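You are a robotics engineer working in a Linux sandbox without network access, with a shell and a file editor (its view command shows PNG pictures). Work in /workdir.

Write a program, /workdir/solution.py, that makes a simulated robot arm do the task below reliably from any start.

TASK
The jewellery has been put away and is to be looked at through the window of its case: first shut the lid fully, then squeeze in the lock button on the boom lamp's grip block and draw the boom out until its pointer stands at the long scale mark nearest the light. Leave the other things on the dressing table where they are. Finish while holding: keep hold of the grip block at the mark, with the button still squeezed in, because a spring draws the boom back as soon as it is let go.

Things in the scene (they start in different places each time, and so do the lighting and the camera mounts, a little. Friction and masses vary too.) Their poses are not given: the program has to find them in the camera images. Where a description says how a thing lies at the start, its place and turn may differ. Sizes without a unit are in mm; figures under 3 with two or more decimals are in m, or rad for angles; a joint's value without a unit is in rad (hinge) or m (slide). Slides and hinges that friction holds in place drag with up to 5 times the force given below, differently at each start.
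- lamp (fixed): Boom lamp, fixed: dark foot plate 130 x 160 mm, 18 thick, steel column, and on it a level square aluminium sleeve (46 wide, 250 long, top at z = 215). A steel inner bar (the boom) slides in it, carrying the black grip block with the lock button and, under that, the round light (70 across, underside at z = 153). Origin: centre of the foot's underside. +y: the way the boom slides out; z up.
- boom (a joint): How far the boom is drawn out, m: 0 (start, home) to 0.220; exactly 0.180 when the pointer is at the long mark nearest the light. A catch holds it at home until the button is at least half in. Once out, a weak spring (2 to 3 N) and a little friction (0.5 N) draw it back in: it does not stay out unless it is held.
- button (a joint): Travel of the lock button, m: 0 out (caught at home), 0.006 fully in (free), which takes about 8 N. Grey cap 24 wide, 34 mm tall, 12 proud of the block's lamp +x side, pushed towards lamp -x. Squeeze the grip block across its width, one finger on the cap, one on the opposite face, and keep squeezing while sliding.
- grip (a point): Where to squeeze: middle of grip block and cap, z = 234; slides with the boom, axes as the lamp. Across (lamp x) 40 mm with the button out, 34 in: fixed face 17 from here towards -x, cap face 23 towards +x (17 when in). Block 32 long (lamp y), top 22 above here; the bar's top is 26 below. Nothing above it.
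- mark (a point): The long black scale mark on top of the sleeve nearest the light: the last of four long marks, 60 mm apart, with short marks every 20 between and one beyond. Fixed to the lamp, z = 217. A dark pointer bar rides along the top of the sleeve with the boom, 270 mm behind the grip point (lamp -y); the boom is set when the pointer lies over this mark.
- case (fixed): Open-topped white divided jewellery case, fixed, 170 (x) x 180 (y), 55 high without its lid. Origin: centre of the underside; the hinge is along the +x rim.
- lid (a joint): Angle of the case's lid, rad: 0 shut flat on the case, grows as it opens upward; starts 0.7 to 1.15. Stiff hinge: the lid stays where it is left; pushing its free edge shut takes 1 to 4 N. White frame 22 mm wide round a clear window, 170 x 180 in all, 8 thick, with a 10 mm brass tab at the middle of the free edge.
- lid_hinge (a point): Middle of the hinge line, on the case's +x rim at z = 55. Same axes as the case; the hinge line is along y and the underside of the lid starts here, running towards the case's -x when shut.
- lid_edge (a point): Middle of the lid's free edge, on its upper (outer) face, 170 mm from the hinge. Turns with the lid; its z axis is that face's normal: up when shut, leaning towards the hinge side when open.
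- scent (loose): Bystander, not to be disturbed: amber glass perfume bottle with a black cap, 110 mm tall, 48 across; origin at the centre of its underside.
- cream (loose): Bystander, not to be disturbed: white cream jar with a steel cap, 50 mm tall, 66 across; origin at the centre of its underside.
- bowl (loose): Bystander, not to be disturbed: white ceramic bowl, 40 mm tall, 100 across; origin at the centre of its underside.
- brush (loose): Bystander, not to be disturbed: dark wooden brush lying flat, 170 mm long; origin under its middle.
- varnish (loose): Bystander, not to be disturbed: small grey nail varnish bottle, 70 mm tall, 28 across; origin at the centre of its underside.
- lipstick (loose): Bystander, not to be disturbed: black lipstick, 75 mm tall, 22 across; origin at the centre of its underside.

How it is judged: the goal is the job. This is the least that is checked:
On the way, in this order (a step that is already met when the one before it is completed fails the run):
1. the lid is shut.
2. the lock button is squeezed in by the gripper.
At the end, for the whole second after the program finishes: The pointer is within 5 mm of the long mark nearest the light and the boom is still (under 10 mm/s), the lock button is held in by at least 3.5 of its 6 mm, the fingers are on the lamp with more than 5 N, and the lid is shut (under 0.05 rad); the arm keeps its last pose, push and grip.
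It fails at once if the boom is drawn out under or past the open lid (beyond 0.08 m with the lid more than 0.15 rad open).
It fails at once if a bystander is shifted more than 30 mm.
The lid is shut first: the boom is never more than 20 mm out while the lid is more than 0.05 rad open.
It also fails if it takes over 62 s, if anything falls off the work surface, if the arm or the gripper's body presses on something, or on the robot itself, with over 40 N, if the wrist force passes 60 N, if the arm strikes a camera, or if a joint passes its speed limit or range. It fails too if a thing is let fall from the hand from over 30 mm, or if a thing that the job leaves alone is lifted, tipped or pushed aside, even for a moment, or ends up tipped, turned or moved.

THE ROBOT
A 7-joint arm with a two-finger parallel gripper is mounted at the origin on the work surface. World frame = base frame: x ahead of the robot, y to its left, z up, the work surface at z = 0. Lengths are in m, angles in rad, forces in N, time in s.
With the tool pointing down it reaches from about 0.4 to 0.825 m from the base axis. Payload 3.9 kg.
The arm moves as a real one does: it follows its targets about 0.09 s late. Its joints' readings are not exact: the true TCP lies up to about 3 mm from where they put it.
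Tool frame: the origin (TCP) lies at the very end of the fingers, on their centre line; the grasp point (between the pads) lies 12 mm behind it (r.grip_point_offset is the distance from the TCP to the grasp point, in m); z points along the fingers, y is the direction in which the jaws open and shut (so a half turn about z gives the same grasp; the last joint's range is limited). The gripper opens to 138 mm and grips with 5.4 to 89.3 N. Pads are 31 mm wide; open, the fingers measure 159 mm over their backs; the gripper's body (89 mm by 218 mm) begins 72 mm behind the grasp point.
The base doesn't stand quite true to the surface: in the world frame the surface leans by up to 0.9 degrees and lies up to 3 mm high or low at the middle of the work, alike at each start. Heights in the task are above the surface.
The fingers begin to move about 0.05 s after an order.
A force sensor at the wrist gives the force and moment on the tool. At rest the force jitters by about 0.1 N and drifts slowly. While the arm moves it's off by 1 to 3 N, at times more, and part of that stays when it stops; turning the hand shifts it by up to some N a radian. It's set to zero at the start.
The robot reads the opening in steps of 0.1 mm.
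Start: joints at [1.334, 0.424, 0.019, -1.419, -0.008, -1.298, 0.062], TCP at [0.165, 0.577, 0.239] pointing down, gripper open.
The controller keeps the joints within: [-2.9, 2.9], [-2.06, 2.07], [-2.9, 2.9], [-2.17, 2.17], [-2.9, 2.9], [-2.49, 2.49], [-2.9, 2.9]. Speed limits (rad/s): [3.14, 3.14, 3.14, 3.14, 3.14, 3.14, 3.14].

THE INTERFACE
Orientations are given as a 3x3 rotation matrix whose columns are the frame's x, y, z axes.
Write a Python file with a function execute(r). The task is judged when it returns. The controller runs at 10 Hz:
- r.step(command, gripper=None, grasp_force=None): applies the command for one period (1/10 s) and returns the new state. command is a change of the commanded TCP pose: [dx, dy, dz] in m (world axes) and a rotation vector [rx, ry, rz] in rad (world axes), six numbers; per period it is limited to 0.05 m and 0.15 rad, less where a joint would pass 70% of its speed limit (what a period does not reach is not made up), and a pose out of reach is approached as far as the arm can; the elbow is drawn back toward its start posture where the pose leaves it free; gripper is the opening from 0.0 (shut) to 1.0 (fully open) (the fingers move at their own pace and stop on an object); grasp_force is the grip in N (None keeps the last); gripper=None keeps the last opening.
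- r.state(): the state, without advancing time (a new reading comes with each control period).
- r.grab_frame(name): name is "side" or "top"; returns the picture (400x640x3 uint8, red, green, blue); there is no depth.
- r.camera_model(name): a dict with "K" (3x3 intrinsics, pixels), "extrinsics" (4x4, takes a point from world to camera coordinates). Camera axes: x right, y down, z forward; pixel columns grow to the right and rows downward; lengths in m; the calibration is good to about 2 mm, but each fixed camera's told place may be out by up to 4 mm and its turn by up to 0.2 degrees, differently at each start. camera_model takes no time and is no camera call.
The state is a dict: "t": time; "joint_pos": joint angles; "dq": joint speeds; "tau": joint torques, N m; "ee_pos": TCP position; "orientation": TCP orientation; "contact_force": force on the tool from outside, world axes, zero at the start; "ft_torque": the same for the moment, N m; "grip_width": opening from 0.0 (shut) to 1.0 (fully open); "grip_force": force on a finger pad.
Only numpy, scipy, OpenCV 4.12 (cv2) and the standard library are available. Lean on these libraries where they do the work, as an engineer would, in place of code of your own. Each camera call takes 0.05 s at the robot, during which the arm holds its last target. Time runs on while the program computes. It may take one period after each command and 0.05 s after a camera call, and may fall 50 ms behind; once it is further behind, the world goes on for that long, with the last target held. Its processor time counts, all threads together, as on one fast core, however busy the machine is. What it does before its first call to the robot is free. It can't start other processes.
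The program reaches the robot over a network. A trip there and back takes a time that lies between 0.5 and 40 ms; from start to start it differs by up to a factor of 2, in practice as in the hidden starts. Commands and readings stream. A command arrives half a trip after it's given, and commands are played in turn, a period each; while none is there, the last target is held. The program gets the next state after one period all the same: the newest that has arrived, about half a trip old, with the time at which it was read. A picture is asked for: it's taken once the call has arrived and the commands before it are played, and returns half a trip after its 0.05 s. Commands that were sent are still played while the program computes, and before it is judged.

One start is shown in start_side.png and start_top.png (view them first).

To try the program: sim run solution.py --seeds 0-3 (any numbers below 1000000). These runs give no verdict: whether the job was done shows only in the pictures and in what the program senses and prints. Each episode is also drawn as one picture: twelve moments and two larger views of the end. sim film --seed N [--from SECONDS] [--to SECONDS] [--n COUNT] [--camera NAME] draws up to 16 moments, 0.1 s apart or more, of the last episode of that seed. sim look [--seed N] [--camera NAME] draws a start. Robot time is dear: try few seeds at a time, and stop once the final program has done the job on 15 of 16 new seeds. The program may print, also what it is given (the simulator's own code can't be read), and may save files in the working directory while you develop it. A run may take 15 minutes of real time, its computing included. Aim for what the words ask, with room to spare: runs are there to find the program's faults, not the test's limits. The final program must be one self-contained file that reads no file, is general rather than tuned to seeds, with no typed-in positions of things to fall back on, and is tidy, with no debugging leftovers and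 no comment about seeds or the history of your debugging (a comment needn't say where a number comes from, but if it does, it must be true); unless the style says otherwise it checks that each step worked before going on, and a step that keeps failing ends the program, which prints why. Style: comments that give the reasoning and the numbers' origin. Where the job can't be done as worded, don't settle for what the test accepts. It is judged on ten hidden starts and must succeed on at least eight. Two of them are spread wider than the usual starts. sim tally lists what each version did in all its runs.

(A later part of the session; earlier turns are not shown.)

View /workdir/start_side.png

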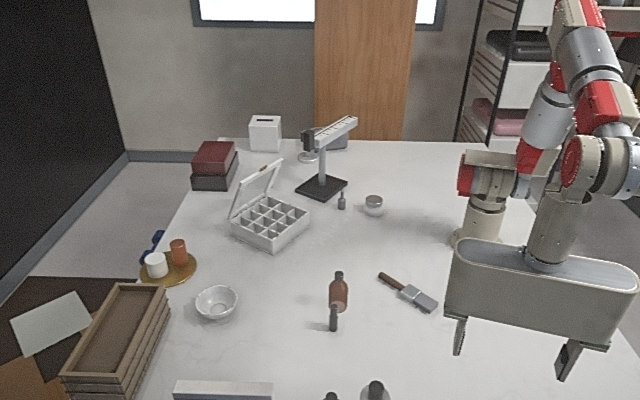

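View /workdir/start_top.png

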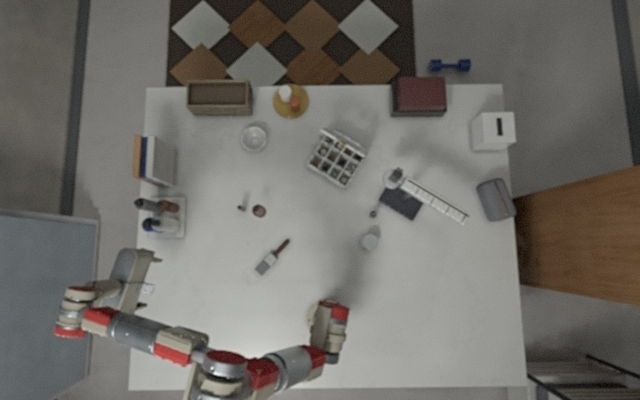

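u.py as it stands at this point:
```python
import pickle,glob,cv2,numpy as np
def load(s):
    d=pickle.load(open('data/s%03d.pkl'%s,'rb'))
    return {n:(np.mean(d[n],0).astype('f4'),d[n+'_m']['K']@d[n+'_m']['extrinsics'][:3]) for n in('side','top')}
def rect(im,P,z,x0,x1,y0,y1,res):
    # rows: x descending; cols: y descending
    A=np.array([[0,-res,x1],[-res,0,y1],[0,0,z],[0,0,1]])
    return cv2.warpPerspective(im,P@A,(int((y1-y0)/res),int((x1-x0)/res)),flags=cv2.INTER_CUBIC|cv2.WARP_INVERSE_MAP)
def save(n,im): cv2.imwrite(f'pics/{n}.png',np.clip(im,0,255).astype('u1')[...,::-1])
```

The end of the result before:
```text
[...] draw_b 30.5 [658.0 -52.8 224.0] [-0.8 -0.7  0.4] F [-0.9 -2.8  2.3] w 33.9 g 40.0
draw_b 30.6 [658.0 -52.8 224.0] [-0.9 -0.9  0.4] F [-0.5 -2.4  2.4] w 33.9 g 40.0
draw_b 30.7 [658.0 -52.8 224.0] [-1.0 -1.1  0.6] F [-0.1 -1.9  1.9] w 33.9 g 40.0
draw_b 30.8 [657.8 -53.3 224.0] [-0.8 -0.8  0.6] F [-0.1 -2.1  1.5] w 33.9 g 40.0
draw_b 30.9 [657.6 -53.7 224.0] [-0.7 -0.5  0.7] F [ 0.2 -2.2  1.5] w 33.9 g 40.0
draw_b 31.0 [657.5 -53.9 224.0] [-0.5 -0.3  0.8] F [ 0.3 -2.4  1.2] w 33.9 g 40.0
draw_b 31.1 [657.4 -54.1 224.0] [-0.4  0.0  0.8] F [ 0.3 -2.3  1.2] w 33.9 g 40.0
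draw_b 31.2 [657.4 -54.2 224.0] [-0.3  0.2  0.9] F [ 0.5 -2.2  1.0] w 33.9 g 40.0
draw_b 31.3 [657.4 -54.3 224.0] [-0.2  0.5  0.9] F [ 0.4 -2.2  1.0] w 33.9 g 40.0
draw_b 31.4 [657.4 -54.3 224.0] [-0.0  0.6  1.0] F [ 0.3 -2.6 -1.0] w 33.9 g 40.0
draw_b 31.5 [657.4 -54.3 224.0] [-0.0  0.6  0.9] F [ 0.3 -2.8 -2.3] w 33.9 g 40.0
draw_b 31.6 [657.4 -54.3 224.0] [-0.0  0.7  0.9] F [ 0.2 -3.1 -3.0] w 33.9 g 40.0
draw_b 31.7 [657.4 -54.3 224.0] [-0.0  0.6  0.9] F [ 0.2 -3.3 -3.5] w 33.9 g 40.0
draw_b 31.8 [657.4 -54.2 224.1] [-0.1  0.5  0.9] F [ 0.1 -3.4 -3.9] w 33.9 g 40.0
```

View /workdir/pics/film_17_0.png

```bash
cd /workdir; cat > fr.py <<'E'
from u import *
import sys
def looks(s):
    L=pickle.load(open('data/run%03d.pkl'%s,'rb'));o={}
    for k,n,f in L['frames']: o.setdefault(k,{}).setdefault(n,[]).append(f)
    return [{n:(np.mean(v,0).astype('f4'),L['m'][n]['K']@L['m'][n]['extrinsics'][:3]) for n,v in o[k].items()} for k in sorted(o)],L
if __name__=='__main__':
    V,_=looks(int(sys.argv[1]))
    save('a',cv2.resize(np.vstack([np.hstack([v['side'][0][80:290,170:420],v['top'][0][70:280,250:500]]) for v in V[1:]]),None,fx=3.6,fy=3.6,interpolation=cv2.INTER_CUBIC))
E
python3 fr.py 0
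```

View /workdir/pics/a.png

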